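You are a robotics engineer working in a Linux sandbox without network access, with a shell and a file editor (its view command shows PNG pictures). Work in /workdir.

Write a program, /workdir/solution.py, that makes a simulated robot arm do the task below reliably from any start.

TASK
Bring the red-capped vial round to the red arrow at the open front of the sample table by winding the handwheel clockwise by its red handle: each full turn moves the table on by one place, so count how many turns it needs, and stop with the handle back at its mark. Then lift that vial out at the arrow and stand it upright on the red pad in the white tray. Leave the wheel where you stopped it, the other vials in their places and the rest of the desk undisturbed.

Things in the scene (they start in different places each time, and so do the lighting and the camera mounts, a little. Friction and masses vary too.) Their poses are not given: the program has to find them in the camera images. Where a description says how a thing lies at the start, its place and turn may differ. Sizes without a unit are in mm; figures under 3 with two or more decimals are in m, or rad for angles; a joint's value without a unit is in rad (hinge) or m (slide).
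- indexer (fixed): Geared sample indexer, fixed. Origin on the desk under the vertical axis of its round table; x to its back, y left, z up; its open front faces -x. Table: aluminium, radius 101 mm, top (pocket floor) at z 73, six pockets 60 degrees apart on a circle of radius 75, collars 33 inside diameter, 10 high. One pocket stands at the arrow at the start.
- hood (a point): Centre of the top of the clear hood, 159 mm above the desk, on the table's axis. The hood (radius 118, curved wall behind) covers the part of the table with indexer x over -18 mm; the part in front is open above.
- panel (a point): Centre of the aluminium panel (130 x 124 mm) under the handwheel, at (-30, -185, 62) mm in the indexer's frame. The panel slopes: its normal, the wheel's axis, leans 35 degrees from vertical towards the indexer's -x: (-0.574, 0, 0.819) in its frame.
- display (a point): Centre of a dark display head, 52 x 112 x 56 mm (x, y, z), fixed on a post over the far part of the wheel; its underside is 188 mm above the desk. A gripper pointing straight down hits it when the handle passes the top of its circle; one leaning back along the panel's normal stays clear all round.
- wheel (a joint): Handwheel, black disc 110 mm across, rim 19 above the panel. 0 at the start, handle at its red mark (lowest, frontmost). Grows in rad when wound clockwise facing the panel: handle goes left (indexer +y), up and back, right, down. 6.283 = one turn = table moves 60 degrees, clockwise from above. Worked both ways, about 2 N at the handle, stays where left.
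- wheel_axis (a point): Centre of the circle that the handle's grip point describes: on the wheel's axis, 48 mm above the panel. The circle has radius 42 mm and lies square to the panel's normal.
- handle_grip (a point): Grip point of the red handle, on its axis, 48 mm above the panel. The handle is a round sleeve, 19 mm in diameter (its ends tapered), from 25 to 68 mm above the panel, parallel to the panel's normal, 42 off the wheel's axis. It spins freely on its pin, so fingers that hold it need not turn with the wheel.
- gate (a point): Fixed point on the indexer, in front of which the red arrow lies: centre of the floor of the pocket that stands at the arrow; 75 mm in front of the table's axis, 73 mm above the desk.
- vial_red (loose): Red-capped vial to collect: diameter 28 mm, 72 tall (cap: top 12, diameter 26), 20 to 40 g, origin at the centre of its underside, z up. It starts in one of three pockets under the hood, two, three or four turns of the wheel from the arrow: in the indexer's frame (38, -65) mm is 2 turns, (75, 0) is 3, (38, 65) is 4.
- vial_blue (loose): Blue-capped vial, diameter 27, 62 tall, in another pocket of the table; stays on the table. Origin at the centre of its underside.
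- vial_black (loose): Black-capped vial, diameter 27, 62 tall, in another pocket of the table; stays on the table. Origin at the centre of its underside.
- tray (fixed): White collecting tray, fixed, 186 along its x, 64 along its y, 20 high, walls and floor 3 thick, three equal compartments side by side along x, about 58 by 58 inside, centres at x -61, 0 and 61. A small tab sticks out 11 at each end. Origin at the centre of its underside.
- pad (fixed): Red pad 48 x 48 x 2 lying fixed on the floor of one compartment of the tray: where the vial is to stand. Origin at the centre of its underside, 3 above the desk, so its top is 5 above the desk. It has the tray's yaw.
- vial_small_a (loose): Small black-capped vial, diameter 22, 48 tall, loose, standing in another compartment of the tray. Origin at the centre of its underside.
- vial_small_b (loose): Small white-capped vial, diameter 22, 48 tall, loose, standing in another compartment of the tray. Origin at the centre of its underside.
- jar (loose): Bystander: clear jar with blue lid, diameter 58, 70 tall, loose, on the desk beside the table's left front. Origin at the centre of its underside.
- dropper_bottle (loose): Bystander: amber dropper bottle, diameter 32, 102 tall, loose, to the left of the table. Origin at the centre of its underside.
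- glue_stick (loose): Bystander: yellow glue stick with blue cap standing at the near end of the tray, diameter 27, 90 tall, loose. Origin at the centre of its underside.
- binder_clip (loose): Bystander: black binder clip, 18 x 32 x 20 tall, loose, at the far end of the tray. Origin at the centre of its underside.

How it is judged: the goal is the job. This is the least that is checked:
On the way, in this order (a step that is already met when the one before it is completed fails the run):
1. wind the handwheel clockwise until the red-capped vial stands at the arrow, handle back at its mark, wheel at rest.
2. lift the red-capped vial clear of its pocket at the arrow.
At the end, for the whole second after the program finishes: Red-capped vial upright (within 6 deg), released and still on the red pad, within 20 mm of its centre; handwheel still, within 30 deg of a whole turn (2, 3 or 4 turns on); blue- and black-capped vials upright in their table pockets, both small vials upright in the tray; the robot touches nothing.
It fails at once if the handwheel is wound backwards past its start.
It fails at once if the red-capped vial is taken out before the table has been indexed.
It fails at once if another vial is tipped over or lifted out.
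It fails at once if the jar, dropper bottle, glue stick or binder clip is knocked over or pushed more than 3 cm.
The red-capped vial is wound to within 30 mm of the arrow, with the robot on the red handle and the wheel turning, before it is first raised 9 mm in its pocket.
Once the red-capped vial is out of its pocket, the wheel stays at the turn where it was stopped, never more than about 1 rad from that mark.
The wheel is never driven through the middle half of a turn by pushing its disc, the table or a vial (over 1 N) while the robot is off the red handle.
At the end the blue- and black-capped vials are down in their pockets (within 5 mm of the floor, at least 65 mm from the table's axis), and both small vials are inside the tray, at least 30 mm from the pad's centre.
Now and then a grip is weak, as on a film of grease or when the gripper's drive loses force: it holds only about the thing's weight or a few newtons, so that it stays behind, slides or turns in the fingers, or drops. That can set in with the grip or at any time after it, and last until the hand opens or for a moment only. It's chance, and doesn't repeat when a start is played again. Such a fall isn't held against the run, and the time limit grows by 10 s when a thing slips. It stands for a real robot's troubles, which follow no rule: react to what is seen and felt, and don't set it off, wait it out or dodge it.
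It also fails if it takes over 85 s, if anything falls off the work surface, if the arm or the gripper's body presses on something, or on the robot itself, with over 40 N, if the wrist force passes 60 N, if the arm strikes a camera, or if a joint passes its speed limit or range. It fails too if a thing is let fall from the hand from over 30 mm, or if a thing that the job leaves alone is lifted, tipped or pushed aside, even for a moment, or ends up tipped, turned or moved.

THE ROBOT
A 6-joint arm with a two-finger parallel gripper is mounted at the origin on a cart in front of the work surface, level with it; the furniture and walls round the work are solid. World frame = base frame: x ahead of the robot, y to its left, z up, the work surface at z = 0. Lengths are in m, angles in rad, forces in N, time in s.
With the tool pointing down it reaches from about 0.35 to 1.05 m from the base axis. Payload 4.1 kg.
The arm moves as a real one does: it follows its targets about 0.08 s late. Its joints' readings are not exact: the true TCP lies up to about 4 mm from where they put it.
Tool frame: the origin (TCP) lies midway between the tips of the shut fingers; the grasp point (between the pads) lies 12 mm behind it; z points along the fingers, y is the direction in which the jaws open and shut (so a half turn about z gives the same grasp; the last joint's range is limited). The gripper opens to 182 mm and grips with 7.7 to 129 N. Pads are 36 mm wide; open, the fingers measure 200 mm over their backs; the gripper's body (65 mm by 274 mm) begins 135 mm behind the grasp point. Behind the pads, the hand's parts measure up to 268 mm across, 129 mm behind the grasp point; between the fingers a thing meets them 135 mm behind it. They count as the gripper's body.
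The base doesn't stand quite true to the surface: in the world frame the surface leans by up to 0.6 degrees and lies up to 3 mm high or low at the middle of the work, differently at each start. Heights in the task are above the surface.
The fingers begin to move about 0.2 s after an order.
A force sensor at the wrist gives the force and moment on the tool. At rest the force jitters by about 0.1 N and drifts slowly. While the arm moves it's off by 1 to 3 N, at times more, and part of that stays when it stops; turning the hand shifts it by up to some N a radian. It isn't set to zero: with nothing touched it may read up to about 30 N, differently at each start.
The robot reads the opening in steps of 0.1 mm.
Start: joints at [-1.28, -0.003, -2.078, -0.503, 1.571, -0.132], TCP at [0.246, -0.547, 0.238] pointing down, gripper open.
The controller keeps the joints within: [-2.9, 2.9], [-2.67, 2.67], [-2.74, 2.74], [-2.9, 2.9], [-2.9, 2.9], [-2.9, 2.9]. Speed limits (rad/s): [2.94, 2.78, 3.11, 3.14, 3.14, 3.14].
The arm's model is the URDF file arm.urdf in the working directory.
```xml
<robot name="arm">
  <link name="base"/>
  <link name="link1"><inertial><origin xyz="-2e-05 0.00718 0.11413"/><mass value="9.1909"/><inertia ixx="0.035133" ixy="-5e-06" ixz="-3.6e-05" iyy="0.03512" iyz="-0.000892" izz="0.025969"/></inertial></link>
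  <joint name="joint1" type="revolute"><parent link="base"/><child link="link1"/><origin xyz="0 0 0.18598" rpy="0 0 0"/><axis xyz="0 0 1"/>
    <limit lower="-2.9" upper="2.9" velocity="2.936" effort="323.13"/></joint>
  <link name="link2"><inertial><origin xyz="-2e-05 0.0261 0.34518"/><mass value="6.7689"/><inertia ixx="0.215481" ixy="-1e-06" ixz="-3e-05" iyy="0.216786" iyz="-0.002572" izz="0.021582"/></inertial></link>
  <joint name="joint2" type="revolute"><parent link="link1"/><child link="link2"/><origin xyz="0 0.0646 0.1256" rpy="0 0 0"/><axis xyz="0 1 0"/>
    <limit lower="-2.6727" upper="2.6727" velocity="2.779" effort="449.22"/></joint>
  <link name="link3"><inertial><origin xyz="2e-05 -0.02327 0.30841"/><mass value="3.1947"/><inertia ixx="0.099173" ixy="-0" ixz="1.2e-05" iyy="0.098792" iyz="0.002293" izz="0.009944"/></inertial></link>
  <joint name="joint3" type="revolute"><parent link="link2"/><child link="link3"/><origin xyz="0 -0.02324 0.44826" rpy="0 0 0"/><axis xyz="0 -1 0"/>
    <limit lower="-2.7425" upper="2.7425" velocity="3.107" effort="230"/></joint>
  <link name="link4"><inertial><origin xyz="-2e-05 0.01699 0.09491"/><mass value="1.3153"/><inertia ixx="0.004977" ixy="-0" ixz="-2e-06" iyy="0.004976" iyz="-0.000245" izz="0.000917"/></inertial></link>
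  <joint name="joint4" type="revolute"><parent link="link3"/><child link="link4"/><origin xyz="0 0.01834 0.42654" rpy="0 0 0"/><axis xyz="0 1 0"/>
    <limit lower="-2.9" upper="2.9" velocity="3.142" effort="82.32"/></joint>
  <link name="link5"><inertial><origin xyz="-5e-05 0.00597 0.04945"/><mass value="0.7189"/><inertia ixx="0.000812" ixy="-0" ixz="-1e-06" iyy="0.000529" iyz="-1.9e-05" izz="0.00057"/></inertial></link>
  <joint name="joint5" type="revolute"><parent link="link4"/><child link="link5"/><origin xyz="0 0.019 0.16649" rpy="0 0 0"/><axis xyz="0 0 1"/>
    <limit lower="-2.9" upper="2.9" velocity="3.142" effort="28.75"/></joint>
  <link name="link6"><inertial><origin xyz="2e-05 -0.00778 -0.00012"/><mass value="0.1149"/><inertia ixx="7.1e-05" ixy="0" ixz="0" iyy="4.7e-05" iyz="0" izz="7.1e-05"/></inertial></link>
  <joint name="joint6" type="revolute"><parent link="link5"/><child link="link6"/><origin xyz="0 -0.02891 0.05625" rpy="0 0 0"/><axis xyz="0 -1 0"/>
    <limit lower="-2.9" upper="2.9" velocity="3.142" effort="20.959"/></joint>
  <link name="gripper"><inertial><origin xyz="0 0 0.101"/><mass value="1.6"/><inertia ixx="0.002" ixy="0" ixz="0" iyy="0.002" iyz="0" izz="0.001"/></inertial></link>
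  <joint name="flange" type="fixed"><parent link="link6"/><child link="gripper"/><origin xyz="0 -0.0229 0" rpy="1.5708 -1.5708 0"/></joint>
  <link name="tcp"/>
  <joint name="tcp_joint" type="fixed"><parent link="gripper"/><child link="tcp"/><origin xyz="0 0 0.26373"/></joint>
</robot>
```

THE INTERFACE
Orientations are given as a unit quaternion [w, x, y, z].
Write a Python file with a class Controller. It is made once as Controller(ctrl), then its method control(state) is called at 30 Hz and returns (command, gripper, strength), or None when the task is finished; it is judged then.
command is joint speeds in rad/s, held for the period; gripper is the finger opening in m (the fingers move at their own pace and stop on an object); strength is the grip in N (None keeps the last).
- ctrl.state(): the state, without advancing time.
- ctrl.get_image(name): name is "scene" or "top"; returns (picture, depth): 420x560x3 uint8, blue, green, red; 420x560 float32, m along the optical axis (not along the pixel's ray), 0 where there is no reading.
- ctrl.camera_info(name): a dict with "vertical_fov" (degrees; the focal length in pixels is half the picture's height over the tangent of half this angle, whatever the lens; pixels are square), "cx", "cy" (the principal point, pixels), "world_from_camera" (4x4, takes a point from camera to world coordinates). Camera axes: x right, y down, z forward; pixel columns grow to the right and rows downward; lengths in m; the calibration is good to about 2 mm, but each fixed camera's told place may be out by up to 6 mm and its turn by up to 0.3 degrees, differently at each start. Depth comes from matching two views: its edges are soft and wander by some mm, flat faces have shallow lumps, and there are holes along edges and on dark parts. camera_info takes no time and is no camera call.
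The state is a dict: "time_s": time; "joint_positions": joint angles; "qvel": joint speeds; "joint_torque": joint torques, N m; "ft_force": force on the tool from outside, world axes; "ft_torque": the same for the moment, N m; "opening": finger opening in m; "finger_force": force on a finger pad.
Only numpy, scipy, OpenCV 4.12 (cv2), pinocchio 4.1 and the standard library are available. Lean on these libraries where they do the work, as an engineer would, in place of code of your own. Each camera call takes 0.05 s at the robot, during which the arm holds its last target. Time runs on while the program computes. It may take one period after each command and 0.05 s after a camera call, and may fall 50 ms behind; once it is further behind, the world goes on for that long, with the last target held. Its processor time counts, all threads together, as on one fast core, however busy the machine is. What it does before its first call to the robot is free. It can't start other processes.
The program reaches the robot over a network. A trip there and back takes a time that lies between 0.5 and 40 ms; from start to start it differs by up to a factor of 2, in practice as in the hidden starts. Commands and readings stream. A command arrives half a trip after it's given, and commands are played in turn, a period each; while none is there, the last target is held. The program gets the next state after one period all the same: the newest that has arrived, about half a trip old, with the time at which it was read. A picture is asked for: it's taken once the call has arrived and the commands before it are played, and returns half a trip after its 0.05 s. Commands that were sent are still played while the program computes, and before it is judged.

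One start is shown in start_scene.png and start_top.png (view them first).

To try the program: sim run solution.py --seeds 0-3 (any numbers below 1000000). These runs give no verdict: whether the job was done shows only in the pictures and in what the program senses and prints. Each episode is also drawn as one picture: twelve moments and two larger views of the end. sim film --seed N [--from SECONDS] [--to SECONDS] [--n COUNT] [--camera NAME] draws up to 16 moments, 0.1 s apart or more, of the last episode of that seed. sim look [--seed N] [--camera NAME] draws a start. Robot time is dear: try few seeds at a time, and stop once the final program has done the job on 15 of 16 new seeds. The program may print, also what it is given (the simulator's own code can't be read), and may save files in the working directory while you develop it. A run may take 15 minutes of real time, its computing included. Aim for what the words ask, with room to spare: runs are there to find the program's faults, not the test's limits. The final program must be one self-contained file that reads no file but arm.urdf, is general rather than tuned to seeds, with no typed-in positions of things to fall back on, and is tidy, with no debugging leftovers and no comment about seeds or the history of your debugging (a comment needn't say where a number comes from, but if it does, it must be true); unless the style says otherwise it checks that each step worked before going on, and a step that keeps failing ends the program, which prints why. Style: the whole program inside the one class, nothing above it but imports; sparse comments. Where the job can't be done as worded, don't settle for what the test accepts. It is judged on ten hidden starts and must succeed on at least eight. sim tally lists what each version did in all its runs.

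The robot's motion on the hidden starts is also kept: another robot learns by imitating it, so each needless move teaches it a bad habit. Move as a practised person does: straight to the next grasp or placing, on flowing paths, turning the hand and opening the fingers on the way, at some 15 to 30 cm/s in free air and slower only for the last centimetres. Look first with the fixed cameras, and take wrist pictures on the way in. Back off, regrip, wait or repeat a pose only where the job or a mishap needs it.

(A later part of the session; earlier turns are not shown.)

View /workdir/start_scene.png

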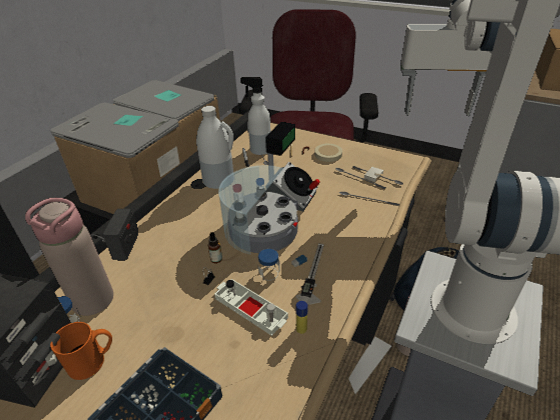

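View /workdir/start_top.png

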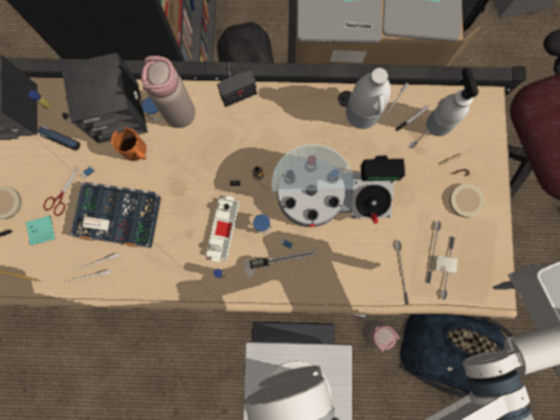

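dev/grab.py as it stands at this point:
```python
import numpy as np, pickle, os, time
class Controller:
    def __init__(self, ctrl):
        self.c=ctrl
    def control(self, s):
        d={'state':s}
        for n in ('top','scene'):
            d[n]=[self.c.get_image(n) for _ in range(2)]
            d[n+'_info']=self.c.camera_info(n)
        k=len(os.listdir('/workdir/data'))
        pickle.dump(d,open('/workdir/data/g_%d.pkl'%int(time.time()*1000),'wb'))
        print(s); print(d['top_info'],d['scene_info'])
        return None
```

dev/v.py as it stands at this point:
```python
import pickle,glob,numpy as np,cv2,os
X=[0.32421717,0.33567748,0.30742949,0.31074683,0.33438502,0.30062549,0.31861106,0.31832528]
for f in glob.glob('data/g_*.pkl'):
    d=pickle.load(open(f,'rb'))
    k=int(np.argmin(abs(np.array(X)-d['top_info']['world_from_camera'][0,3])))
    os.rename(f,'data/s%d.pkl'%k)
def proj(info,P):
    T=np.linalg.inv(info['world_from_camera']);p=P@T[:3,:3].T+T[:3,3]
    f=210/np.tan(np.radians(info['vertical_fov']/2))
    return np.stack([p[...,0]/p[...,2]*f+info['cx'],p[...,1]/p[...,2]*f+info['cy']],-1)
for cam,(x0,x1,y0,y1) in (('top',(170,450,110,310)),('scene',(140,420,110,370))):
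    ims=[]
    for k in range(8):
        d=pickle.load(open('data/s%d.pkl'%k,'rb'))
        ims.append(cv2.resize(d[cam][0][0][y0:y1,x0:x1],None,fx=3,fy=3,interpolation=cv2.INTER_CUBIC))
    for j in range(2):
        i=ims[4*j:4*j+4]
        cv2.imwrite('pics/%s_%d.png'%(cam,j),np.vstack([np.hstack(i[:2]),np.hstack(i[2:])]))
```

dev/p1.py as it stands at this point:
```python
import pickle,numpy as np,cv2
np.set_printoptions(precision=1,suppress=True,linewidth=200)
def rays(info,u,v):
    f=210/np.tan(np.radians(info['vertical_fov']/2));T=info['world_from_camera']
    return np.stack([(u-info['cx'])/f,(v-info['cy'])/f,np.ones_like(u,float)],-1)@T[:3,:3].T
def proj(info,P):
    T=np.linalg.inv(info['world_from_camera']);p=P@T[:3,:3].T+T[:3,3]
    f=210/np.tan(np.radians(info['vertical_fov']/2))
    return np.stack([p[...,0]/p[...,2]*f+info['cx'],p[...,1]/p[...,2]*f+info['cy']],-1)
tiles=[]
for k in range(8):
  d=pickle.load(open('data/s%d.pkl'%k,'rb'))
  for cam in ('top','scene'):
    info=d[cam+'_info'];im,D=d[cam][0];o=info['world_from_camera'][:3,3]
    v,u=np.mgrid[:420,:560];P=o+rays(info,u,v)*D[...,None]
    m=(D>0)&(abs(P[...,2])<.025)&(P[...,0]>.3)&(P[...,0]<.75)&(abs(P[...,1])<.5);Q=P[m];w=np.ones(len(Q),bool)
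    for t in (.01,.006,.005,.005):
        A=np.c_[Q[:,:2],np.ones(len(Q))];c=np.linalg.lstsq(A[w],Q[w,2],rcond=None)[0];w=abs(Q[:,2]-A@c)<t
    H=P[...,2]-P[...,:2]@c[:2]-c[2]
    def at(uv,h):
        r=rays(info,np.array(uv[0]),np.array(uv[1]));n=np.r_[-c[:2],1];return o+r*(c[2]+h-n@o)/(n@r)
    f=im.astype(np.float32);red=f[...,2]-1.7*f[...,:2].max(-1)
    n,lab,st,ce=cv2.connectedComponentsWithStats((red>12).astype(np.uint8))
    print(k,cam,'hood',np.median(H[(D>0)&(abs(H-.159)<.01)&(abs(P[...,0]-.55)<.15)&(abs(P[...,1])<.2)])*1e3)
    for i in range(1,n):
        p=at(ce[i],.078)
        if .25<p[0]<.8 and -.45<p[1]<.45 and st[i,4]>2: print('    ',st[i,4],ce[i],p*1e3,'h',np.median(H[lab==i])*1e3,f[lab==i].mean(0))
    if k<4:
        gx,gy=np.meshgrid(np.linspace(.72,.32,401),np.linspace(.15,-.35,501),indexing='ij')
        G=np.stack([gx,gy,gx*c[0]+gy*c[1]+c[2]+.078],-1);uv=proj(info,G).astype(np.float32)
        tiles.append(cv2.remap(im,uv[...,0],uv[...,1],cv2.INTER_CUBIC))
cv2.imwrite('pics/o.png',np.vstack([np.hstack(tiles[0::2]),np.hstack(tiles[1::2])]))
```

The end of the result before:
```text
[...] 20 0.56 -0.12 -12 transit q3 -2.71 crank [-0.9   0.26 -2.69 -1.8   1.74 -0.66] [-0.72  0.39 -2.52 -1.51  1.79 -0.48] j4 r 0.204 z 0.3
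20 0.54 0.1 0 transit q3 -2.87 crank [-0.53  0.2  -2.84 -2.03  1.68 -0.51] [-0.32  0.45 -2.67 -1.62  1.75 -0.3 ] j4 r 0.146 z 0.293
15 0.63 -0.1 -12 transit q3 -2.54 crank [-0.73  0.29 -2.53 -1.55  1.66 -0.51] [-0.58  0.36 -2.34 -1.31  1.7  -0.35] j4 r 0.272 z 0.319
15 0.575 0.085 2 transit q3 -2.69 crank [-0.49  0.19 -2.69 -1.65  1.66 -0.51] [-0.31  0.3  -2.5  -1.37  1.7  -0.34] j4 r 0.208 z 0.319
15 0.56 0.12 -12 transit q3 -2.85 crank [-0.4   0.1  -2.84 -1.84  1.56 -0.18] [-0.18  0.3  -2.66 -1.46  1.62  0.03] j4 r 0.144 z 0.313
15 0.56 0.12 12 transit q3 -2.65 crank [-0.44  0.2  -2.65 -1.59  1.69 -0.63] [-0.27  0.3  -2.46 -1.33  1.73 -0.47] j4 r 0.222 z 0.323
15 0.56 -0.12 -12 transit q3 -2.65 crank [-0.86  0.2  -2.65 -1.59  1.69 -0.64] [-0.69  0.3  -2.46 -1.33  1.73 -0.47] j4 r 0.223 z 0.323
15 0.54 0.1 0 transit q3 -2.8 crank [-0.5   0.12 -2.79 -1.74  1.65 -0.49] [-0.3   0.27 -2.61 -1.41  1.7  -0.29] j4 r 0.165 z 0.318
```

```bash
cd /workdir; cat > dev/k2.py <<'E'
exec(open('dev/k.py').read().split('for tilt')[0])
def hand(back,side):
    u=np.array([-np.tan(back),-np.tan(side),1]);u/=np.linalg.norm(u);z=-u
    y=np.cross(c.NORMAL,z)
    y/=np.linalg.norm(y)
    if y[1]>0:y=-y
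    return np.c_[np.cross(y,z),y,z]
box=np.stack(np.meshgrid(np.linspace(-.006,.046,6),np.linspace(-.241,-.129,15),np.linspace(.188,.244,7)),-1).reshape(-1,3)
def clear(p,R,P):
    L=(P-p)@R
    f=np.linalg.norm(np.maximum(abs(L-[0,0,-.07])-[.018,.025,.07],0),axis=1)
    b=np.linalg.norm(np.maximum(abs(L-[0,0,-.19])-[.0325,.137,.05],0),axis=1)
    return f.min(),b.min()
for ox,oy,yaw in ((.57,.10,-12),(.575,.085,2),(.578,.037,-10),(.62,.05,-7)):
  print(ox,oy,yaw)
  for back,side in ((22,0),(18,0),(15,0),(12,0),(15,5),(15,10),(15,15),(12,10),(12,15),(15,20),(15,-10),(15,-20)):
    F=c.yawed(np.radians(yaw));Rl=hand(np.radians(back),np.radians(side));R=F@Rl;o=np.array([ox,oy,0]);q=np.array([-.5,.4,-2.5,-1.6,1.7,-.4]);qs=[];cl=[]
    for th in np.linspace(0,6.28,30):
        pl=c.AXIS+.042*(np.cos(th)*c.DOWNHILL+np.sin(th)*c.LEFT)+.012*Rl[:,2]
        q=c.ik(o+F@pl,R,q,8);qs.append(q);cl.append(clear(pl,Rl,box))
    qs=np.array(qs);print('  ',back,side,qs[:,2].min().round(2),qs[15,2].round(2),np.min(cl,0)*1e3,Rl[:,1])
E
python3 dev/k2.py; sim run dev/grab.py --seeds 8-27 | grep -c ran
```

```text
0.57 0.1 -12
   22 0 -2.87 -2.71 [21.58 37.2 ] [-0. -1. -0.]
   18 0 -2.84 -2.67 [17.88 29.09] [-0. -1. -0.]
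   15 0 -2.82 -2.64 [14.99 23.28] [-0. -1. -0.]
   12 0 -2.78 -2.6 [12.01 17.99] [-0. -1. -0.]
   15 5 -2.82 -2.64 [10.28 21.15] [-0.2  -0.97 -0.14]
   15 10 -2.82 -2.64 [ 6.33 19.04] [-0.36 -0.9  -0.26]
   15 15 -2.81 -2.63 [ 4.   15.66] [-0.49 -0.8  -0.35]
   12 10 -2.78 -2.6 [ 4.58 15.14] [-0.33 -0.91 -0.23]
   12 15 -2.78 -2.59 [ 2.02 11.9 ] [-0.46 -0.83 -0.32]
   15 20 -2.81 -2.62 [ 2.89 11.15] [-0.59 -0.7  -0.41]
   15 -10 -2.8 -2.62 [ 6.31 19.04] [ 0.36 -0.9   0.26]
   15 -20 -2.76 -2.6 [ 2.89 11.15] [ 0.59 -0.7   0.41]
0.575 0.085 2
   22 0 -2.75 -2.58 [21.58 37.2 ] [-0. -1. -0.]
   18 0 -2.71 -2.54 [17.88 29.09] [-0. -1. -0.]
   15 0 -2.69 -2.51 [14.99 23.28] [-0. -1. -0.]
   12 0 -2.65 -2.47 [12.01 17.99] [-0. -1. -0.]
   15 5 -2.67 -2.49 [10.28 21.15] [-0.2  -0.97 -0.14]
   15 10 -2.65 -2.47 [ 6.33 19.04] [-0.36 -0.9  -0.26]
   15 15 -2.63 -2.44 [ 4.   15.66] [-0.49 -0.8  -0.35]
   12 10 -2.62 -2.43 [ 4.58 15.14] [-0.33 -0.91 -0.23]
   12 15 -2.59 -2.4 [ 2.02 11.9 ] [-0.46 -0.83 -0.32]
   15 20 -2.6 -2.41 [ 2.89 11.15] [-0.59 -0.7  -0.41]
   15 -10 -2.7 -2.53 [ 6.31 19.04] [ 0.36 -0.9   0.26]
   15 -20 -2.69 -2.53 [ 2.89 11.15] [ 0.59 -0.7   0.41]
0.578 0.037 -10
   22 0 -2.81 -2.65 [21.58 37.2 ] [-0. -1. -0.]
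   18 0 -2.78 -2.61 [17.88 29.09] [-0. -1. -0.]
   15 0 -2.75 -2.57 [14.99 23.28] [-0. -1. -0.]
   12 0 -2.72 -2.53 [12.01 17.99] [-0. -1. -0.]
   15 5 -2.75 -2.56 [10.28 21.15] [-0.2  -0.97 -0.14]
   15 10 -2.73 -2.55 [ 6.33 19.04] [-0.36 -0.9  -0.26]
   15 15 -2.72 -2.53 [ 4.   15.66] [-0.49 -0.8  -0.35]
   12 10 -2.7 -2.51 [ 4.58 15.14] [-0.33 -0.91 -0.23]
   12 15 -2.68 -2.49 [ 2.02 11.9 ] [-0.46 -0.83 -0.32]
   15 20 -2.7 -2.51 [ 2.89 11.15] [-0.59 -0.7  -0.41]
   15 -10 -2.75 -2.58 [ 6.31 19.04] [ 0.36 -0.9   0.26]
   15 -20 -2.73 -2.57 [ 2.89 11.15] [ 0.59 -0.7   0.41]
0.62 0.05 -7
   22 0 -2.7 -2.53 [21.58 37.2 ] [-0. -1. -0.]
   18 0 -2.66 -2.49 [17.88 29.09] [-0. -1. -0.]
   15 0 -2.64 -2.46 [14.99 23.28] [-0. -1. -0.]
   12 0 -2.6 -2.42 [12.01 17.99] [-0. -1. -0.]
   15 5 -2.63 -2.45 [10.28 21.15] [-0.2  -0.97 -0.14]
   15 10 -2.62 -2.44 [ 6.33 19.04] [-0.36 -0.9  -0.26]
   15 15 -2.6 -2.42 [ 4.   15.66] [-0.49 -0.8  -0.35]
   12 10 -2.58 -2.4 [ 4.58 15.14] [-0.33 -0.91 -0.23]
   12 15 -2.57 -2.38 [ 2.02 11.9 ] [-0.46 -0.83 -0.32]
   15 20 -2.58 -2.4 [ 2.89 11.15] [-0.59 -0.7  -0.41]
   15 -10 -2.64 -2.46 [ 6.31 19.04] [ 0.36 -0.9   0.26]
   15 -20 -2.62 -2.46 [ 2.89 11.15] [ 0.59 -0.7   0.41]
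20
```

```bash
cd /workdir; i=8; for f in data/g_*.pkl; do mv $f data/s$i.pkl; i=$((i+1)); done
cat > solution.py <<'E'
import cv2
import numpy as np
import pinocchio as pin
from scipy.optimize import least_squares


class Controller:
    """Poses are those of the grasp point, in the indexer's frame."""

    DT = 1 / 30
    TURN = 2 * np.pi
    LIMITS = np.array([2.9, 2.67, 2.74, 2.9, 2.9, 2.9])
    BACK, LEFT, UP = np.eye(3)
    NORMAL = np.array([-0.574, 0.0, 0.819])
    DOWNHILL = np.array([-0.819, 0.0, -0.574])
    PANEL = np.array([-0.030, -0.185, 0.062])
    CRANK = 0.042
    GATE = np.array([-0.075, 0.0, 0.073])
    # Centres of the landmarks; those of the arrow and the hub were measured in pictures.
    ARROW = np.array([-0.105, 0.0, 0.0615])
    HANDLE = PANEL + 0.0465 * NORMAL + CRANK * DOWNHILL
    HUB = PANEL + 0.027 * NORMAL
    # Heights on the vial
    CAP = 0.068
    HOLD = 0.048

    def __init__(self, ctrl):
        cv2.setNumThreads(1)
        self.ctrl = ctrl
        self.model = pin.buildModelFromUrdf("arm.urdf")
        self.grasp_frame = self.model.getFrameId("tcp")
        tcp = self.model.frames[self.grasp_frame]
        tcp.placement = tcp.placement * pin.SE3(np.eye(3), -0.012 * self.UP)
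        self.data = self.model.createData()
        self.opening, self.strength = 0.06, 20.0
        self.steps = self.job()

    def control(self, state):
        self.state = state
        try:
            return next(self.steps, None)
        except RuntimeError as why:
            print("Stopped:", why)
            return None

    def job(self):
        self.survey()
        self.q = np.array(self.state["joint_positions"])
        self.p, self.R = self.fk(self.q)
        yield from self.index_table()
        yield from self.collect_vial()
        print("Done: the red-capped vial stands on the pad.")

    # Winding

    def index_table(self):
        angle, first = 0.0, True
        goal = self.winding_goal(angle)
        print(f"The red-capped vial needs {goal / self.TURN:.0f} turns.")
        self.choose_lean()
        for _ in range(6):
            angle = yield from self.grip_handle(angle, first)
            first = False
            angle = yield from self.wind(angle, goal)
            yield from self.release(0.06)
            if angle == goal and self.winding_goal(0.0) == 0:
                return
            print("Lost the handle; looking for it.")
            yield from self.move([(self.p + 0.08 * self.NORMAL + 0.03 * self.UP, self.R, 0.2)])
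            self.look()
            angle = self.wheel_angle()
            goal = self.winding_goal(angle)
            if abs(goal - angle) < 0.15:
                return
        raise RuntimeError("could not wind the vial round to the arrow")

    def spoke(self, angle):
        return np.cos(angle) * self.DOWNHILL + np.sin(angle) * self.LEFT

    def handle_pose(self, angle):
        lean = np.interp(np.cos(angle), [-1, 1], self.lean)
        return self.PANEL + 0.050 * self.NORMAL + self.CRANK * self.spoke(angle), self.hand(0.0, lean)

    def choose_lean(self):
        """The hand leans back to clear the display, and less at the mark if the elbow would fold too far."""
        for at_mark in range(24, -1, -3):
            self.lean = np.radians([min(24, 17 + at_mark / 2), at_mark])
            q, folds = self.q, []
            for angle in np.linspace(0, self.TURN, 9)[:-1]:
                q = self.ik(*self.handle_pose(angle), q, 4 if angle else 12)
                folds.append(abs(q[2]))
            if max(folds) < self.LIMITS[2] - 0.07:
                return
        if max(folds) > self.LIMITS[2] - 0.01:
            raise RuntimeError("the handwheel is too close to the base")

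    def grip_handle(self, angle, first):
        """The first grip is aimed ahead, so that the fingers can only nudge the wheel clockwise."""
        ahead = 0.007 if first else 0.0
        p, R = self.handle_pose(angle)
        p = p + ahead * self.LEFT
        out = self.UP if first else self.NORMAL
        self.opening, self.strength = 0.06, 20.0
        yield from self.move([(p + 0.065 * out, R, 0.28), (p + 0.02 * out, R, 0.16), (p, R, 0.09)])
        felt = []
        for _ in range(45):
            felt.append((self.state["opening"], self.state["finger_force"], self.force()[1]))
            if self.state["opening"] < 0.0195 and felt[-2][0] - felt[-1][0] < 0.0003:
                break
            self.opening = max(0.0, self.opening - 0.075 * self.DT)
            yield self.send(p, R)
        self.opening = 0.0
        if first:
            opening, finger, side = np.transpose(felt)
            touch = np.argmax(finger > 0.2)
            nudge = 0.0
            if touch > 3:
                nudge = max(0.0, (opening[touch - 1:touch + 1].mean() - 0.019) / 2)
                if nudge < 0.006 and side[touch:touch + 3].mean() - side[touch - 3:touch].mean() > 0.5:
                    nudge = -nudge
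            self.shift_frame(ahead - nudge)
            angle = np.arcsin(nudge / self.CRANK)
        return angle

    def wind(self, angle, goal):
        """Follows the circle, yielding to the force across it. Returns the angle reached."""
        offset = self.p - self.handle_pose(angle)[0]
        rest, start, speed, sideways = self.force(), angle, 0.0, []
        while angle != goal:
            force = self.force() - rest
            load = np.linalg.norm(force)
            if not 0.013 < self.state["opening"] < 0.026 or load > 35:
                for _ in range(3):
                    speed /= 2
                    angle += speed * self.DT
                    p, R = self.handle_pose(angle)
                    yield self.send(p + offset, R)
                return angle
            left = goal - angle
            wanted = min(3.6, 1.6 + (angle - start)) * np.clip(1.6 - load / 15, 0.15, 1.0)
            speed = min(np.clip(wanted, speed - 10 * self.DT, speed + 5 * self.DT), np.sqrt(12 * abs(left)))
            angle = goal if abs(left) <= speed * self.DT else angle + np.sign(left) * speed * self.DT
            arm = self.fk(self.state["joint_positions"])[0] - offset - self.PANEL
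            radial = self.spoke(np.arctan2(arm @ self.LEFT, arm @ self.DOWNHILL))
            offset = offset + self.DT * (3e-4 * (force @ radial) * radial + 1e-4 * (force @ self.NORMAL) * self.NORMAL)
            sideways.append(offset[1])
            p, R = self.handle_pose(angle)
            yield self.send(p + offset, R)
        if goal - start > self.TURN:
            self.shift_frame(np.mean(sideways[-60:]))
        return angle

    def shift_frame(self, left):
        self.origin = self.origin + self.frame @ (left * self.LEFT)
        self.p = self.p - left * self.LEFT

    # The vial

    def collect_vial(self):
        base = self.GATE
        for attempt in range(5):
            R = self.hand(0.0, 0.0)
            p = base + self.HOLD * self.UP
            over = p + 0.06 * self.UP
            legs = [(self.p + 0.06 * self.UP, self.R, 0.22), (over - 0.07 * self.LEFT, R, 0.28)] if attempt == 0 else []
            self.opening, self.strength = 0.06, 15.0
            yield from self.move(legs + [(over, R, 0.24), (p + 0.015 * self.UP, R, 0.16), (p, R, 0.08)])
            if (yield from self.grip_vial()):
                yield from self.carry(base)
            yield from self.release(0.055)
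            yield from self.move([(self.p + 0.11 * self.UP, self.R, 0.22)])
            return
        raise RuntimeError("could not stand the vial on the pad")

    def holding(self):
        return 0.020 < self.state["opening"] < 0.033

    def grip_vial(self):
        self.opening = 0.0
        before = 1.0
        for _ in range(40):
            yield self.send(self.p, self.R)
            if self.state["opening"] < 0.04 and before - self.state["opening"] < 0.0003:
                break
            before = self.state["opening"]
        return self.holding()

    def carry(self, base):
        R = self.hand(self.tray_yaw, 0.0)
        height = 0.118 + self.HOLD
        goal = self.pad + self.HOLD * self.UP
        legs = [(self.p + 0.015 * self.UP, self.R, 0.08), (np.r_[self.p[:2], height], self.R, 0.16),
                (np.array([-0.095, 0.12, height]), self.R, 0.26), (np.r_[goal[:2], height - 0.005], R, 0.28),
                (goal + 0.035 * self.UP, R, 0.2), (goal + 0.006 * self.UP, R, 0.1), (goal - 0.012 * self.UP, R, 0.02)]
        lifts = []
        for p, R in self.path(legs):
            if not self.holding():
                return False
            lifts.append(self.force()[2])
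            if p[2] < goal[2] + 0.04 and np.linalg.norm((p - goal)[:2]) < 0.01 and lifts[-1] - np.median(lifts[-12:-2]) > 4:
                break
            yield self.send(p, R)
        yield self.send(self.p + np.clip(self.fk(self.state["joint_positions"])[0][2] - self.p[2], 0, 0.003) * self.UP, self.R)
        return True

    def release(self, opening):
        """Opens the hand, and takes new pictures while the fingers get going."""
        self.opening = opening
        for _ in range(2):
            yield self.send(self.p, self.R)
        self.look()
        for _ in range(30):
            yield self.send(self.p, self.R)
            if self.state["opening"] > opening - 0.022:
                return
        raise RuntimeError("the fingers do not open")

    # Motion

    def yawed(self, angle):
        return pin.exp3(angle * self.UP)

    def hand(self, yaw, lean):
        return self.yawed(yaw) @ pin.exp3(-lean * self.LEFT) @ np.diag([1.0, -1.0, -1.0])

    def force(self):
        return self.frame.T @ self.state["ft_force"]

    def fk(self, q):
        pin.framesForwardKinematics(self.model, self.data, np.asarray(q))
        pose = self.data.oMf[self.grasp_frame]
        return self.frame.T @ (pose.translation - self.origin), self.frame.T @ pose.rotation

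    def ik(self, p, R, q, rounds=3):
        for _ in range(rounds):
            p0, R0 = self.fk(q)
            J = pin.computeFrameJacobian(self.model, self.data, q, self.grasp_frame, pin.LOCAL_WORLD_ALIGNED)
            error = np.r_[self.frame @ (p - p0), self.frame @ pin.log3(R @ R0.T)]
            step = np.linalg.solve(J.T @ J + 1e-5 * np.eye(6), J.T @ error)
            q = q + step / max(1.0, np.abs(step).max() / 0.3)
        return q

    def send(self, p, R):
        target = np.clip(self.ik(p, R, self.q), 0.005 - self.LIMITS, self.LIMITS - 0.005)
        speeds = (target - self.q) / self.DT
        speeds /= max(1.0, np.max(np.abs(speeds) / (0.75 * self.model.velocityLimit)))
        self.q = self.q + speeds * self.DT
        self.p, self.R = p, R
        return speeds, self.opening, self.strength

    def path(self, legs, blend=0.43):
        """One pose per period along straight legs (position, rotation, speed), with the corners rounded."""
        knots, times = [np.r_[self.p, 0, 0, 0]], [0.0]
        for p, R, speed in legs:
            knots.append(np.r_[p, pin.log3(R @ self.R.T)])
            length, turn = np.linalg.norm((knots[-1] - knots[-2]).reshape(2, 3), axis=1)
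            times.append(times[-1] + max(length / speed, turn / 1.1, 1e-3))
        window = np.hanning(round(blend / self.DT) + 2)[1:-1]
        t = np.arange(2 - len(window), times[-1] / self.DT + len(window)) * self.DT
        rows = [np.convolve(np.interp(t, times, k), window / window.sum(), "valid") for k in np.transpose(knots)]
        return [(row[:3], pin.exp3(row[3:]) @ self.R) for row in np.transpose(rows)]

    def move(self, legs):
        for p, R in self.path(legs):
            yield self.send(p, R)

    # Seeing

    def survey(self):
        """Finds the indexer and the pad, and puts both cameras into the indexer's frame."""
        for _ in range(3):
            self.cams = [self.camera(name) for name in ("top", "scene")]
            self.look()
            desks = [self.level(cam) for cam in self.cams]
            found = [self.find_indexer(cam) for cam in self.cams]
            if all(found):
                break
        else:
            raise RuntimeError("cannot see the indexer")
        yaw = self.yawed(np.mean([angle for _, angle in found]))
        anchor = (self.ARROW + self.HANDLE) / 2
        # Weighted mean of the two views, each least sure along its ray, and of the desk's nominal height.
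        weights = np.outer(self.UP, self.UP) / 0.0022 ** 2
        total = weights @ anchor
        for cam, desk, (origin, angle) in zip(self.cams, desks, found):
            seen = origin + self.yawed(angle) @ anchor
            ray = (seen - cam["o"]) / np.linalg.norm(seen - cam["o"])
            weight = np.linalg.inv(0.004 ** 2 * np.eye(3) + 0.004 ** 2 * np.outer(ray, ray))
            weights, total = weights + weight, total + weight @ desk.act(seen)
            self.reframe(cam, pin.SE3(yaw, seen - yaw @ anchor))
        self.frame = pin.exp3(np.mean([pin.log3(desk.rotation) for desk in desks], 0)) @ yaw
        self.origin = np.linalg.solve(weights, total) - self.frame @ anchor
        self.find_pad(self.cams[0])

    def camera(self, name):
        info = self.ctrl.camera_info(name)
        pose = np.array(info["world_from_camera"])
        return {"name": name, "R": pose[:3, :3], "o": pose[:3, 3], "centre": np.array([info["cx"], info["cy"]]),
                "f": 210 / np.tan(np.radians(info["vertical_fov"]) / 2)}

    def look(self):
        for cam in self.cams:
            cam["image"], cam["depth"] = self.ctrl.get_image(cam["name"])

    def reframe(self, cam, pose):
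        cam["R"], cam["o"] = pose.rotation.T @ cam["R"], pose.actInv(cam["o"])

    def rays(self, cam, pixels):
        xy = (np.asarray(pixels, float) - cam["centre"]) / cam["f"]
        return np.concatenate([xy, np.ones_like(xy[..., :1])], -1) @ cam["R"].T

    def project(self, cam, points):
        local = (points - cam["o"]) @ cam["R"]
        return local[..., :2] / local[..., 2:] * cam["f"] + cam["centre"]

    def on_plane(self, cam, pixels, point, normal=UP):
        rays = self.rays(cam, pixels)
        return cam["o"] + rays * ((point - cam["o"]) @ normal / (rays @ normal))[..., None]

    def sample(self, cam, layer, points):
        u, v = np.clip(np.round(self.project(cam, points)), 0, [559, 419]).astype(int).T
        return cam[layer][v, u].astype(float)

    def cloud(self, cam, stride):
        v, u = np.multiply(np.nonzero(cam["depth"][::stride, ::stride]), stride)
        return cam["o"] + self.rays(cam, np.c_[u, v]) * cam["depth"][v, u, None]

    def level(self, cam):
        """Fits the desk and puts the camera into the desk's frame, which it returns."""
        points = self.cloud(cam, 3)
        points = points[(np.abs(points[:, 2]) < 0.025) & (np.linalg.norm(points, axis=1) < 0.9) & (points[:, 0] > 0.3)]
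        A, keep = np.c_[points[:, :2], np.ones(len(points))], slice(None)
        for band in (0.01, 0.006, 0.005, 0.005):
            plane = np.linalg.lstsq(A[keep], points[keep, 2], rcond=None)[0]
            keep = np.abs(points[:, 2] - A @ plane) < band
        desk = pin.SE3(pin.exp3(np.array([plane[1], -plane[0], 0.0])), plane[2] * self.UP)
        self.reframe(cam, desk)
        return desk

    def red_mask(self, image):
        b, g, r = cv2.split(image.astype(np.float32))
        return (r - 1.65 * np.maximum(b, g) > 12).astype(np.uint8)

    def blobs(self, mask):
        _, _, stats, centres = cv2.connectedComponentsWithStats(mask)
        return [(centre, area) for centre, area in zip(centres[1:], stats[1:, cv2.CC_STAT_AREA]) if area >= 3]

    def find_indexer(self, cam):
        """Origin and yaw, from the pair of red spots (arrow, handle) that has the hood and table beside it."""
        blobs = self.blobs(self.red_mask(cam["image"]))
        arrows = [self.on_plane(cam, centre, self.ARROW) for centre, _ in blobs]
        handles = [self.on_plane(cam, centre, self.HANDLE) for centre, _ in blobs]
        span = self.ARROW - self.HANDLE
        probes = np.array([[x, y, 0.159] for x in (0.01, 0.06) for y in (-0.06, 0, 0.06)]
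                          + [[-0.06, y, 0.075] for y in (-0.04, 0.04)])
        pairs = []
        for arrow, (arrow_pixel, small) in zip(arrows, blobs):
            for handle, (handle_pixel, large) in zip(handles, blobs):
                seen = arrow - handle
                if large > small and abs(np.linalg.norm(seen) - np.linalg.norm(span)) < 0.015:
                    yaw = np.arctan2(seen[1], seen[0]) - np.arctan2(span[1], span[0])
                    origin = handle - self.yawed(yaw) @ self.HANDLE
                    points = origin + probes @ self.yawed(yaw).T
                    misses = self.sample(cam, "depth", points) - (points - cam["o"]) @ cam["R"][:, 2]
                    pairs.append((np.sum(np.abs(misses) < 0.025), small + large, origin, yaw, arrow_pixel, handle_pixel))
        if not pairs or max(pair[0] for pair in pairs) < 5:
            return None
        _, _, origin, yaw, arrow, handle = max(pairs, key=lambda pair: (pair[0] >= 5, pair[1]))
        hub = self.bright_spot(cam, self.project(cam, origin + self.yawed(yaw) @ self.HUB))
        marks, pixels = np.array([self.ARROW, self.HANDLE, self.HUB]), np.array([arrow, handle, hub])
        fit = least_squares(lambda x: (self.project(cam, np.r_[x[:2], 0] + marks @ self.yawed(x[2]).T) - pixels).ravel(),
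                            np.r_[origin[:2], yaw], loss="soft_l1", f_scale=0.5, x_scale=0.01)
        return np.r_[fit.x[:2], 0], fit.x[2]

    def bright_spot(self, cam, pixel):
        grey = cv2.cvtColor(cam["image"], cv2.COLOR_BGR2GRAY)
        offsets = np.stack(np.meshgrid(np.arange(-4, 5), np.arange(-4, 5)), -1)
        for _ in range(3):
            patch = cv2.getRectSubPix(grey, (9, 9), tuple(map(float, pixel)), patchType=cv2.CV_32F)
            weight = np.clip(patch - (patch.max() + patch.min()) / 2, 1e-6, None)
            pixel = pixel + np.tensordot(weight, offsets, 2) / weight.sum()
        return pixel

    def find_pad(self, cam):
        """The pad is the red patch of its size with the most white round it; the white gives the tray's yaw."""
        turns = np.linspace(0, self.TURN, 72, endpoint=False)
        ring = np.array([[r * np.cos(a), r * np.sin(a), 0] for r in (0.04, 0.05, 0.06, 0.07, 0.08) for a in turns])
        found = []
        for centre, area in self.blobs(self.red_mask(cam["image"])):
            point = self.on_plane(cam, centre, 0.005 * self.UP)
            size = np.sqrt(area) * ((point - cam["o"]) @ cam["R"][:, 2]) / cam["f"]
            if 0.034 < size < 0.058:
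                b, _, r = self.sample(cam, "image", point + ring).T
                white = np.clip((b + 1) / (r + 1) - np.median((b + 1) / (r + 1)) - 0.05, 0, 0.15)
                height = (1 - np.median(self.sample(cam, "depth", point + ring)) / ((point - cam["o"]) @ cam["R"][:, 2])) * cam["o"][2]
                if abs(height) < 0.02:
                    found.append((white @ np.exp(2j * np.tile(turns, 5)), point))
        if not found:
            raise RuntimeError("cannot see the red pad")
        direction, self.pad = max(found, key=lambda item: abs(item[0]))
        self.tray_yaw = np.angle(direction) / 2

    def winding_goal(self, angle):
        """The wheel's angle that brings the red cap to the arrow, given its angle now."""
        patch = np.array([[x, y, self.CAP] for x in (-0.004, 0, 0.004) for y in (-0.004, 0, 0.004)])
        redness = np.zeros(6)
        for turns in range(6):
            points = self.yawed((turns * self.TURN - angle) / 6) @ self.GATE + patch
            for cam in self.cams:
                b, g, r = self.sample(cam, "image", points).mean(0)
                redness[turns] += np.clip((r - g - max(g - b, 0)) / (r + g + b + 1), 0, 0.15)
        self.redness = redness
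        if redness.max() < 0.04:
            raise RuntimeError("cannot see the red cap on the table")
        return np.argmax(redness) * self.TURN

    def wheel_angle(self):
        centre = self.HANDLE - self.CRANK * self.DOWNHILL
        seen = []
        for cam in self.cams:
            for pixel, area in self.blobs(self.red_mask(cam["image"])):
                arm = self.on_plane(cam, pixel, centre, self.NORMAL) - centre
                if area > 12 and abs(np.linalg.norm(arm) - self.CRANK) < 0.012:
                    seen.append((area, np.arctan2(arm @ self.LEFT, arm @ self.DOWNHILL)))
        if not seen:
            raise RuntimeError("cannot see the handle")
        return max(seen)[1]
E
cat > dev/off.py <<'E'
import sys,pickle,time,glob;sys.path.insert(0,'.')
from solution import *
np.set_printoptions(precision=2,suppress=True,linewidth=200)
class Fake:
    def __init__(s,d):s.d=d
    def camera_info(s,n):return s.d[n+'_info']
    def get_image(s,n):return s.d[n][0]
if __name__=='__main__':
  tiles=[]
  for k in range(len(glob.glob('data/s*.pkl'))):
    d=pickle.load(open('data/s%d.pkl'%k,'rb'));c=Controller(Fake(d));c.state=d['state'];t=time.process_time()
    c.survey();c.q=c.state['joint_positions'];g=c.winding_goal(0);c.choose_lean();t=time.process_time()-t
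    print(k,(c.origin*1e3).round(),'yaw %.1f'%np.degrees(np.arctan2(c.frame[1,0],c.frame[0,0])),'pad',(c.pad*1e3).round(),'%.0f'%np.degrees(c.tray_yaw),round(g/6.283),getattr(c,'redness',''),np.degrees(c.lean),'wa %.2f t %.2f'%(c.wheel_angle(),t),[[int(a) for p,a in c.blobs(c.red_mask(cam['image'])) if np.linalg.norm(p-c.project(cam,c.ARROW))<3] for cam in c.cams])
    cam=c.cams[0];im=cv2.resize(cam['image'],None,fx=2,fy=2);ax=c.yawed(c.tray_yaw)[:,0]*.08
    a,b,m=[tuple((c.project(cam,c.pad+s*ax)*2+.5).astype(int).tolist()) for s in (-1,1,0)];cv2.line(im,a,b,(0,255,0),1);cv2.circle(im,m,2,(255,255,0),-1)
    tiles.append(im[m[1]-110:m[1]+110,m[0]-110:m[0]+110])
  cv2.imwrite('pics/o.png',np.vstack([np.hstack(tiles[i:i+7]) for i in range(0,28,7)]))
E
python3 dev/off.py
```

View /workdir/pics/o.png

```text
0 [ 625. -112.    0.] yaw -10.9 pad [-301.  415.    5.] -11 3 [0.   0.   0.   0.13 0.   0.  ] [24. 24.] wa -0.02 t 0.06 [[14], [13]]
1 [621.  92.  -2.] yaw 10.8 pad [-23. 295.   5.] -25 2 [0.   0.   0.14 0.   0.   0.  ] [24. 24.] wa -0.03 t 0.08 [[18], [17]]
2 [616. -53.  -0.] yaw -8.8 pad [-47. 387.   5.] 0 3 [0.   0.   0.   0.16 0.   0.  ] [24. 24.] wa -0.00 t 0.06 [[13], [16]]
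3 [615.  51.   2.] yaw -6.4 pad [-184.  257.    5.] -13 4 [0.   0.   0.   0.   0.11 0.01] [24. 15.] wa 0.01 t 0.06 [[16], [19]]
4 [576.  38.   1.] yaw -9.1 pad [-73. 279.   5.] 17 2 [0.01 0.01 0.2  0.   0.   0.01] [20.  6.] wa -0.02 t 0.09 [[11], [16]]
5 [633. -13.  -1.] yaw -4.3 pad [-253.  304.    5.] 7 3 [0.01 0.   0.   0.21 0.01 0.01] [24. 24.] wa 0.01 t 0.08 [[14], [17]]
6 [617.  31.   0.] yaw -2.3 pad [-166.  315.    5.] 6 3 [0.   0.   0.   0.2  0.   0.01] [24. 24.] wa -0.04 t 0.05 [[8], [17]]
7 [572.  85.   1.] yaw 2.9 pad [-72. 294.   5.] -2 3 [0.   0.   0.01 0.12 0.   0.  ] [23. 12.] wa -0.02 t 0.07 [[14], [19]]
8 [594.  56.  -1.] yaw -10.0 pad [-222.  253.    5.] -4 4 [0.   0.   0.   0.   0.19 0.  ] [21.5  9. ] wa -0.02 t 0.07 [[15], [16]]
9 [615. -21.   1.] yaw -7.7 pad [-180.  341.    5.] 24 3 [0.   0.01 0.   0.14 0.   0.  ] [24. 21.] wa -0.00 t 0.07 [[13], [16]]
10 [645. -24.  -0.] yaw 7.0 pad [-30. 354.   5.] -19 2 [0.   0.   0.18 0.   0.01 0.  ] [24. 24.] wa 0.00 t 0.07 [[16], [14]]
11 [590. -97.   0.] yaw 6.9 pad [-79. 386.   5.] 11 3 [0.   0.   0.   0.17 0.   0.  ] [24. 24.] wa -0.01 t 0.07 [[10], [12]]
12 [630.  34.   1.] yaw -7.0 pad [-284.  229.    5.] 12 2 [0.   0.   0.17 0.   0.   0.  ] [24. 21.] wa 0.00 t 0.06 [[11], [17]]
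13 [581. -89.   1.] yaw -0.1 pad [-53. 313.   5.] 1 2 [0.   0.   0.12 0.   0.   0.  ] [24. 24.] wa -0.02 t 0.05 [[11], [11]]
14 [634. -38.   1.] yaw -5.1 pad [-200.  329.    5.] 14 2 [0.   0.   0.11 0.   0.   0.  ] [24. 24.] wa -0.01 t 0.05 [[13], [18]]
15 [562. -18.  -2.] yaw -10.0 pad [-132.  257.    5.] 28 3 [0.   0.01 0.   0.19 0.   0.  ] [20.  6.] wa -0.01 t 0.12 [[7], [17]]
16 [641. -19.   1.] yaw -2.2 pad [-117.  271.    5.] -13 4 [0.   0.   0.   0.   0.18 0.  ] [24. 24.] wa 0.01 t 0.06 [[14], [18]]
17 [603.  19.  -1.] yaw -2.9 pad [-111.  324.    5.] 24 2 [0.01 0.   0.17 0.   0.   0.02] [24. 18.] wa -0.01 t 0.09 [[17], [17]]
18 [630.   4.   1.] yaw -9.1 pad [-66. 314.   5.] -9 4 [0.02 0.01 0.   0.   0.12 0.  ] [24. 21.] wa -0.02 t 0.07 [[14], [16]]
19 [628. -86.   1.] yaw -9.4 pad [-171.  285.    5.] -11 2 [0.   0.   0.15 0.   0.   0.  ] [24. 24.] wa -0.03 t 0.10 [[15], [14]]
20 [ 584. -154.    1.] yaw 0.5 pad [-164.  449.    5.] -1 3 [0.   0.   0.   0.14 0.   0.  ] [24. 24.] wa -0.03 t 0.05 [[3], [13]]
21 [561.  38.   2.] yaw -8.8 pad [-38. 338.   5.] 8 4 [0.   0.   0.   0.   0.15 0.  ] [18.5  3. ] wa 0.01 t 0.07 [[12], [20]]
22 [609. -74.  -1.] yaw 3.7 pad [-106.  335.    5.] -19 3 [0.01 0.   0.   0.17 0.01 0.01] [24. 24.] wa 0.02 t 0.05 [[10], [11]]
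23 [ 616. -139.    1.] yaw -8.5 pad [-156.  416.    5.] -11 4 [0.   0.   0.   0.   0.12 0.  ] [24. 24.] wa -0.02 t 0.06 [[14], [12]]
24 [528.  -2.   1.] yaw 0.7 pad [ 91. 304.   5.] 9 2 [0.   0.   0.18 0.   0.01 0.  ] [20.  6.] wa -0.00 t 0.11 [[10], [16]]
25 [606.   7.  -1.] yaw -2.6 pad [ 12. 300.   5.] -4 3 [0.01 0.   0.   0.11 0.   0.  ] [24. 24.] wa -0.00 t 0.09 [[7], [15]]
26 [581.  30.  -2.] yaw 5.2 pad [-112.  291.    5.] 13 4 [0.01 0.   0.   0.   0.14 0.  ] [24. 21.] wa 0.01 t 0.07 [[9], [16]]
27 [641.  -0.   0.] yaw -3.4 pad [-219.  344.    5.] 10 2 [0.   0.01 0.16 0.   0.   0.01] [24. 24.] wa -0.03 t 0.09 [[19], [16]]
```

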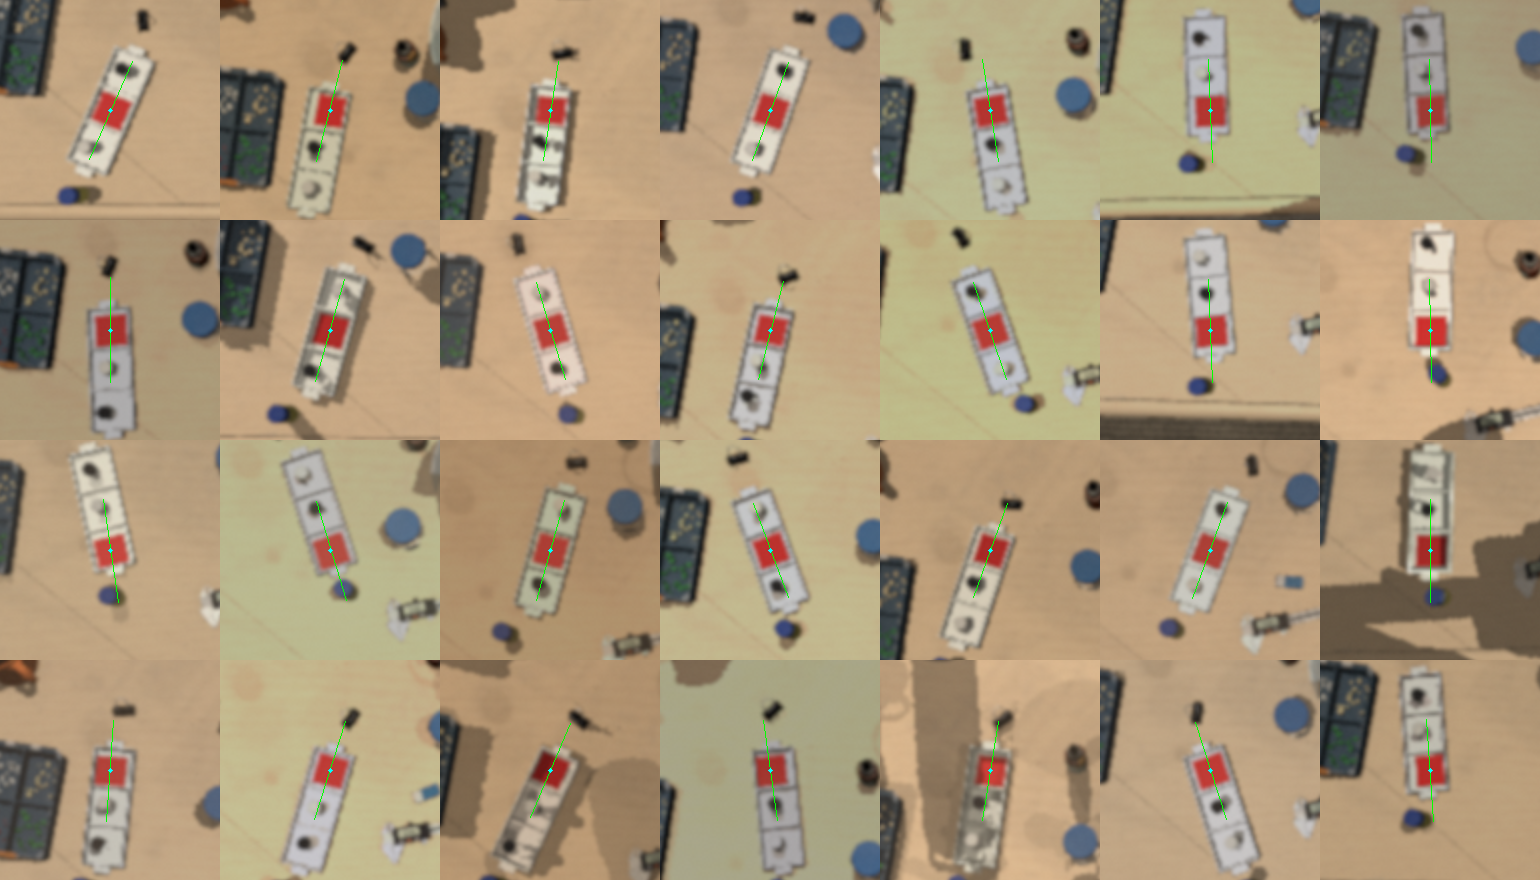

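```bash
cd /workdir; python3 - <<'E'
s=open('solution.py').read()
s=s.replace('''    def red_mask(self, image):
        b, g, r = cv2.split(image.astype(np.float32))
        return (r - 1.65 * np.maximum(b, g) > 12).astype(np.uint8)
''','''    def redness(self, colours):
        """Near zero for greys and for the desk's tan, whatever the light."""
        b, g, r = np.moveaxis(colours.astype(np.float32), -1, 0)
        return (r - g - np.abs(g - b)) / (r + g + b + 30)

    def red_mask(self, image):
        return (self.redness(image) > 0.17).astype(np.uint8)
''')
s=s.replace('''                b, g, r = self.sample(cam, "image", points).mean(0)
                redness[turns] += np.clip((r - g - max(g - b, 0)) / (r + g + b + 1), 0, 0.15)
        self.redness = redness
''','''                redness[turns] += np.clip(self.redness(self.sample(cam, "image", points).mean(0)), 0, 0.15)
        self.rr = redness
''')
open('solution.py','w').write(s)
E
sed -i "s/'redness'/'rr'/" dev/off.py; python3 dev/off.py
cat > dev/wrap_tail.py <<'E'

Base = Controller
class Controller(Base):
    def __init__(self, ctrl):
        super().__init__(ctrl); self.log=[]; self.shots=[]
    def send(self,p,R):
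        import sys
        s=self.state; f=sys._getframe(1); tag=f.f_code.co_name
        if tag=='move': tag='move:'+f.f_back.f_code.co_name
        self.log.append(dict(s,tag=tag,p=p.copy(),pm=self.fk(s['joint_positions'])[0],f=self.force(),co=self.opening,qc=self.q.copy()))
        return super().send(p,R)
    def look(self):
        super().look(); self.shots.append((self.state['time_s'],[(c['image'],c['depth']) for c in self.cams]))
    def shift_frame(self,left):
        print('  shift %.1f at %.1f'%(left*1e3,self.state['time_s'])); super().shift_frame(left)
    def control(self,state):
        r=super().control(state)
        if r is None:
            import pickle
            self.look(); name='r_%d_%d'%(self.cams[0]['centre'][0]*0+round(self.ctrl.camera_info('top')['world_from_camera'][0][3]*1e4),len(self.log))
            print('  log',name,'origin',(self.origin*1e3).round(),'lean',np.degrees(self.lean),'pad',(self.pad*1e3).round())
            pickle.dump(dict(log=self.log,shots=self.shots,cams=self.cams,pad=self.pad,origin=self.origin,frame=self.frame,tray_yaw=self.tray_yaw),open('/workdir/data/%s.pkl'%name,'wb'))
        return r
E
cat > dev/l2.py <<'E'
import pickle,numpy as np,sys
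np.set_printoptions(precision=1,suppress=True,linewidth=200,floatmode='fixed')
D=pickle.load(open('data/'+sys.argv[1]+'.pkl','rb'));t0,t1,st=float(sys.argv[2]),float(sys.argv[3]),int(sys.argv[4]);L=D['log']
f0=[s for s in L if s['tag']=='grip_handle'][0]['f']
for i,s in enumerate(L):
    if i%st or not t0<=s['time_s']<=t1: continue
    print('%.2f'%s['time_s'],s['tag'][:16],s['p']*1e3,'m',s['pm']*1e3,'f',s['f']-f0,'o %.0f %.1f ff %.1f'%(s['co']*1e3,s['opening']*1e3,s['finger_force']))
E
cat solution.py dev/wrap_tail.py > dev/w.py; sim run dev/w.py --seeds 4
```

```text
0 [ 625. -112.    0.] yaw -10.8 pad [-301.  415.    5.] -11 3 [0.   0.   0.   0.12 0.   0.  ] [24. 24.] wa 0.02 t 0.05 [[14], [13]]
1 [621.  92.  -2.] yaw 10.8 pad [-23. 295.   5.] -25 2 [0.   0.   0.13 0.   0.   0.  ] [24. 24.] wa -0.03 t 0.04 [[18], [16]]
2 [616. -53.  -0.] yaw -8.7 pad [-47. 388.   5.] -0 3 [0.   0.   0.   0.14 0.   0.  ] [24. 24.] wa -0.00 t 0.04 [[14], [16]]
3 [615.  51.   2.] yaw -6.4 pad [-184.  257.    5.] -13 4 [0.01 0.   0.   0.   0.1  0.01] [24. 15.] wa 0.02 t 0.05 [[17], [19]]
4 [576.  38.   1.] yaw -9.1 pad [-74. 279.   5.] 18 2 [0.01 0.01 0.18 0.   0.   0.01] [20.  6.] wa 0.03 t 0.05 [[13], [16]]
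5 [633. -13.  -1.] yaw -4.3 pad [-254.  304.    5.] 7 3 [0.01 0.   0.   0.18 0.   0.01] [24. 24.] wa 0.02 t 0.04 [[14], [17]]
6 [617.  31.   0.] yaw -2.2 pad [-166.  315.    5.] 6 3 [0.   0.   0.   0.18 0.   0.01] [24. 24.] wa -0.04 t 0.04 [[8], [19]]
7 [572.  85.   1.] yaw 3.0 pad [-73. 294.   5.] -2 3 [0.   0.   0.01 0.11 0.   0.  ] [23. 12.] wa -0.02 t 0.05 [[14], [19]]
8 [595.  56.  -1.] yaw -10.1 pad [-222.  253.    5.] -4 4 [0.   0.   0.   0.   0.17 0.  ] [21.5  9. ] wa -0.02 t 0.05 [[16], [17]]
9 [615. -21.   1.] yaw -7.6 pad [-180.  342.    5.] 24 3 [0.   0.01 0.   0.13 0.   0.  ] [24. 21.] wa -0.00 t 0.04 [[13], [16]]
10 [646. -24.  -0.] yaw 7.0 pad [-31. 355.   5.] -19 2 [0.   0.   0.16 0.   0.01 0.  ] [24. 24.] wa 0.01 t 0.04 [[18], [14]]
11 [590. -96.   0.] yaw 6.9 pad [-79. 387.   5.] 11 3 [0.   0.   0.   0.15 0.   0.  ] [24. 24.] wa -0.01 t 0.04 [[10], [12]]
12 [630.  34.   1.] yaw -7.2 pad [-286.  228.    5.] 13 2 [0.   0.   0.16 0.   0.   0.  ] [24. 21.] wa -0.01 t 0.05 [[12], [18]]
13 [581. -89.   1.] yaw -0.1 pad [-54. 313.   5.] 1 2 [0.  0.  0.1 0.  0.  0. ] [24. 24.] wa -0.02 t 0.06 [[11], [11]]
14 [634. -38.   1.] yaw -5.1 pad [-201.  329.    5.] 14 2 [0.   0.   0.09 0.   0.   0.  ] [24. 24.] wa 0.00 t 0.04 [[13], [18]]
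15 [562. -18.  -2.] yaw -10.0 pad [-132.  257.    5.] 28 3 [0.   0.01 0.   0.17 0.   0.  ] [20.  6.] wa -0.01 t 0.05 [[7], [17]]
16 [641. -19.   1.] yaw -2.2 pad [-117.  271.    5.] -13 4 [0.   0.   0.   0.   0.16 0.  ] [24. 24.] wa 0.02 t 0.04 [[13], [18]]
17 [603.  20.  -1.] yaw -2.9 pad [-111.  324.    5.] 24 2 [0.   0.   0.15 0.   0.   0.  ] [24. 18.] wa -0.00 t 0.04 [[16], [17]]
18 [630.   5.   1.] yaw -9.1 pad [-65. 314.   5.] -9 4 [0.02 0.01 0.   0.   0.11 0.  ] [24. 21.] wa -0.02 t 0.04 [[14], [16]]
19 [629. -86.   1.] yaw -9.4 pad [-172.  285.    5.] -11 2 [0.   0.   0.13 0.   0.   0.  ] [24. 24.] wa -0.03 t 0.04 [[15], [16]]
20 [ 585. -154.    1.] yaw 0.4 pad [-166.  449.    5.] -1 3 [0.   0.   0.   0.12 0.   0.  ] [24. 24.] wa -0.01 t 0.04 [[5], [12]]
21 [561.  38.   2.] yaw -8.8 pad [-38. 338.   5.] 8 4 [0.   0.   0.   0.   0.13 0.  ] [18.5  3. ] wa 0.02 t 0.06 [[12], [20]]
22 [610. -74.  -1.] yaw 3.7 pad [-108.  335.    5.] -20 3 [0.01 0.   0.   0.15 0.   0.  ] [24. 24.] wa 0.02 t 0.06 [[8], [11]]
23 [ 617. -138.    1.] yaw -8.5 pad [-156.  416.    5.] -11 4 [0.   0.   0.   0.   0.11 0.  ] [24. 24.] wa -0.03 t 0.05 [[16], [13]]
24 [528.  -2.   1.] yaw 0.6 pad [ 90. 304.   5.] 9 2 [0.   0.   0.16 0.   0.01 0.  ] [20.  6.] wa 0.01 t 0.05 [[11], [16]]
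25 [606.   7.  -1.] yaw -2.5 pad [ 12. 300.   5.] -4 3 [0.01 0.   0.   0.1  0.   0.  ] [24. 24.] wa 0.00 t 0.04 [[7], [15]]
26 [581.  30.  -2.] yaw 5.2 pad [-111.  291.    5.] 13 4 [0.   0.   0.   0.   0.12 0.  ] [24. 21.] wa 0.01 t 0.04 [[9], [16]]
27 [641.  -0.   0.] yaw -3.3 pad [-219.  344.    5.] 10 2 [0.   0.01 0.13 0.   0.   0.  ] [24. 24.] wa -0.02 t 0.04 [[19], [16]]
seed 4: ran (30.29 s, 0.06 s of it while the program computed)
  peaks (forces smoothed over 0.04 s; joint_speed as a share of its limit): {'wrist_N': 38.05, 'joint_speed': 0.36}
  printed:
    The red-capped vial needs 2 turns.
      shift -3.1 at 3.6
    Lost the handle; looking for it.
    Lost the handle; looking for it.
    Lost the handle; looking for it.
    Done: the red-capped vial stands on the pad.
      log r_3344_834 origin [576.  34.   1.] lean [20.  6.] pad [-74. 279.   5.]
seed 4 drawn, picture: /workdir/pics/film_30_4.png
1 run
```

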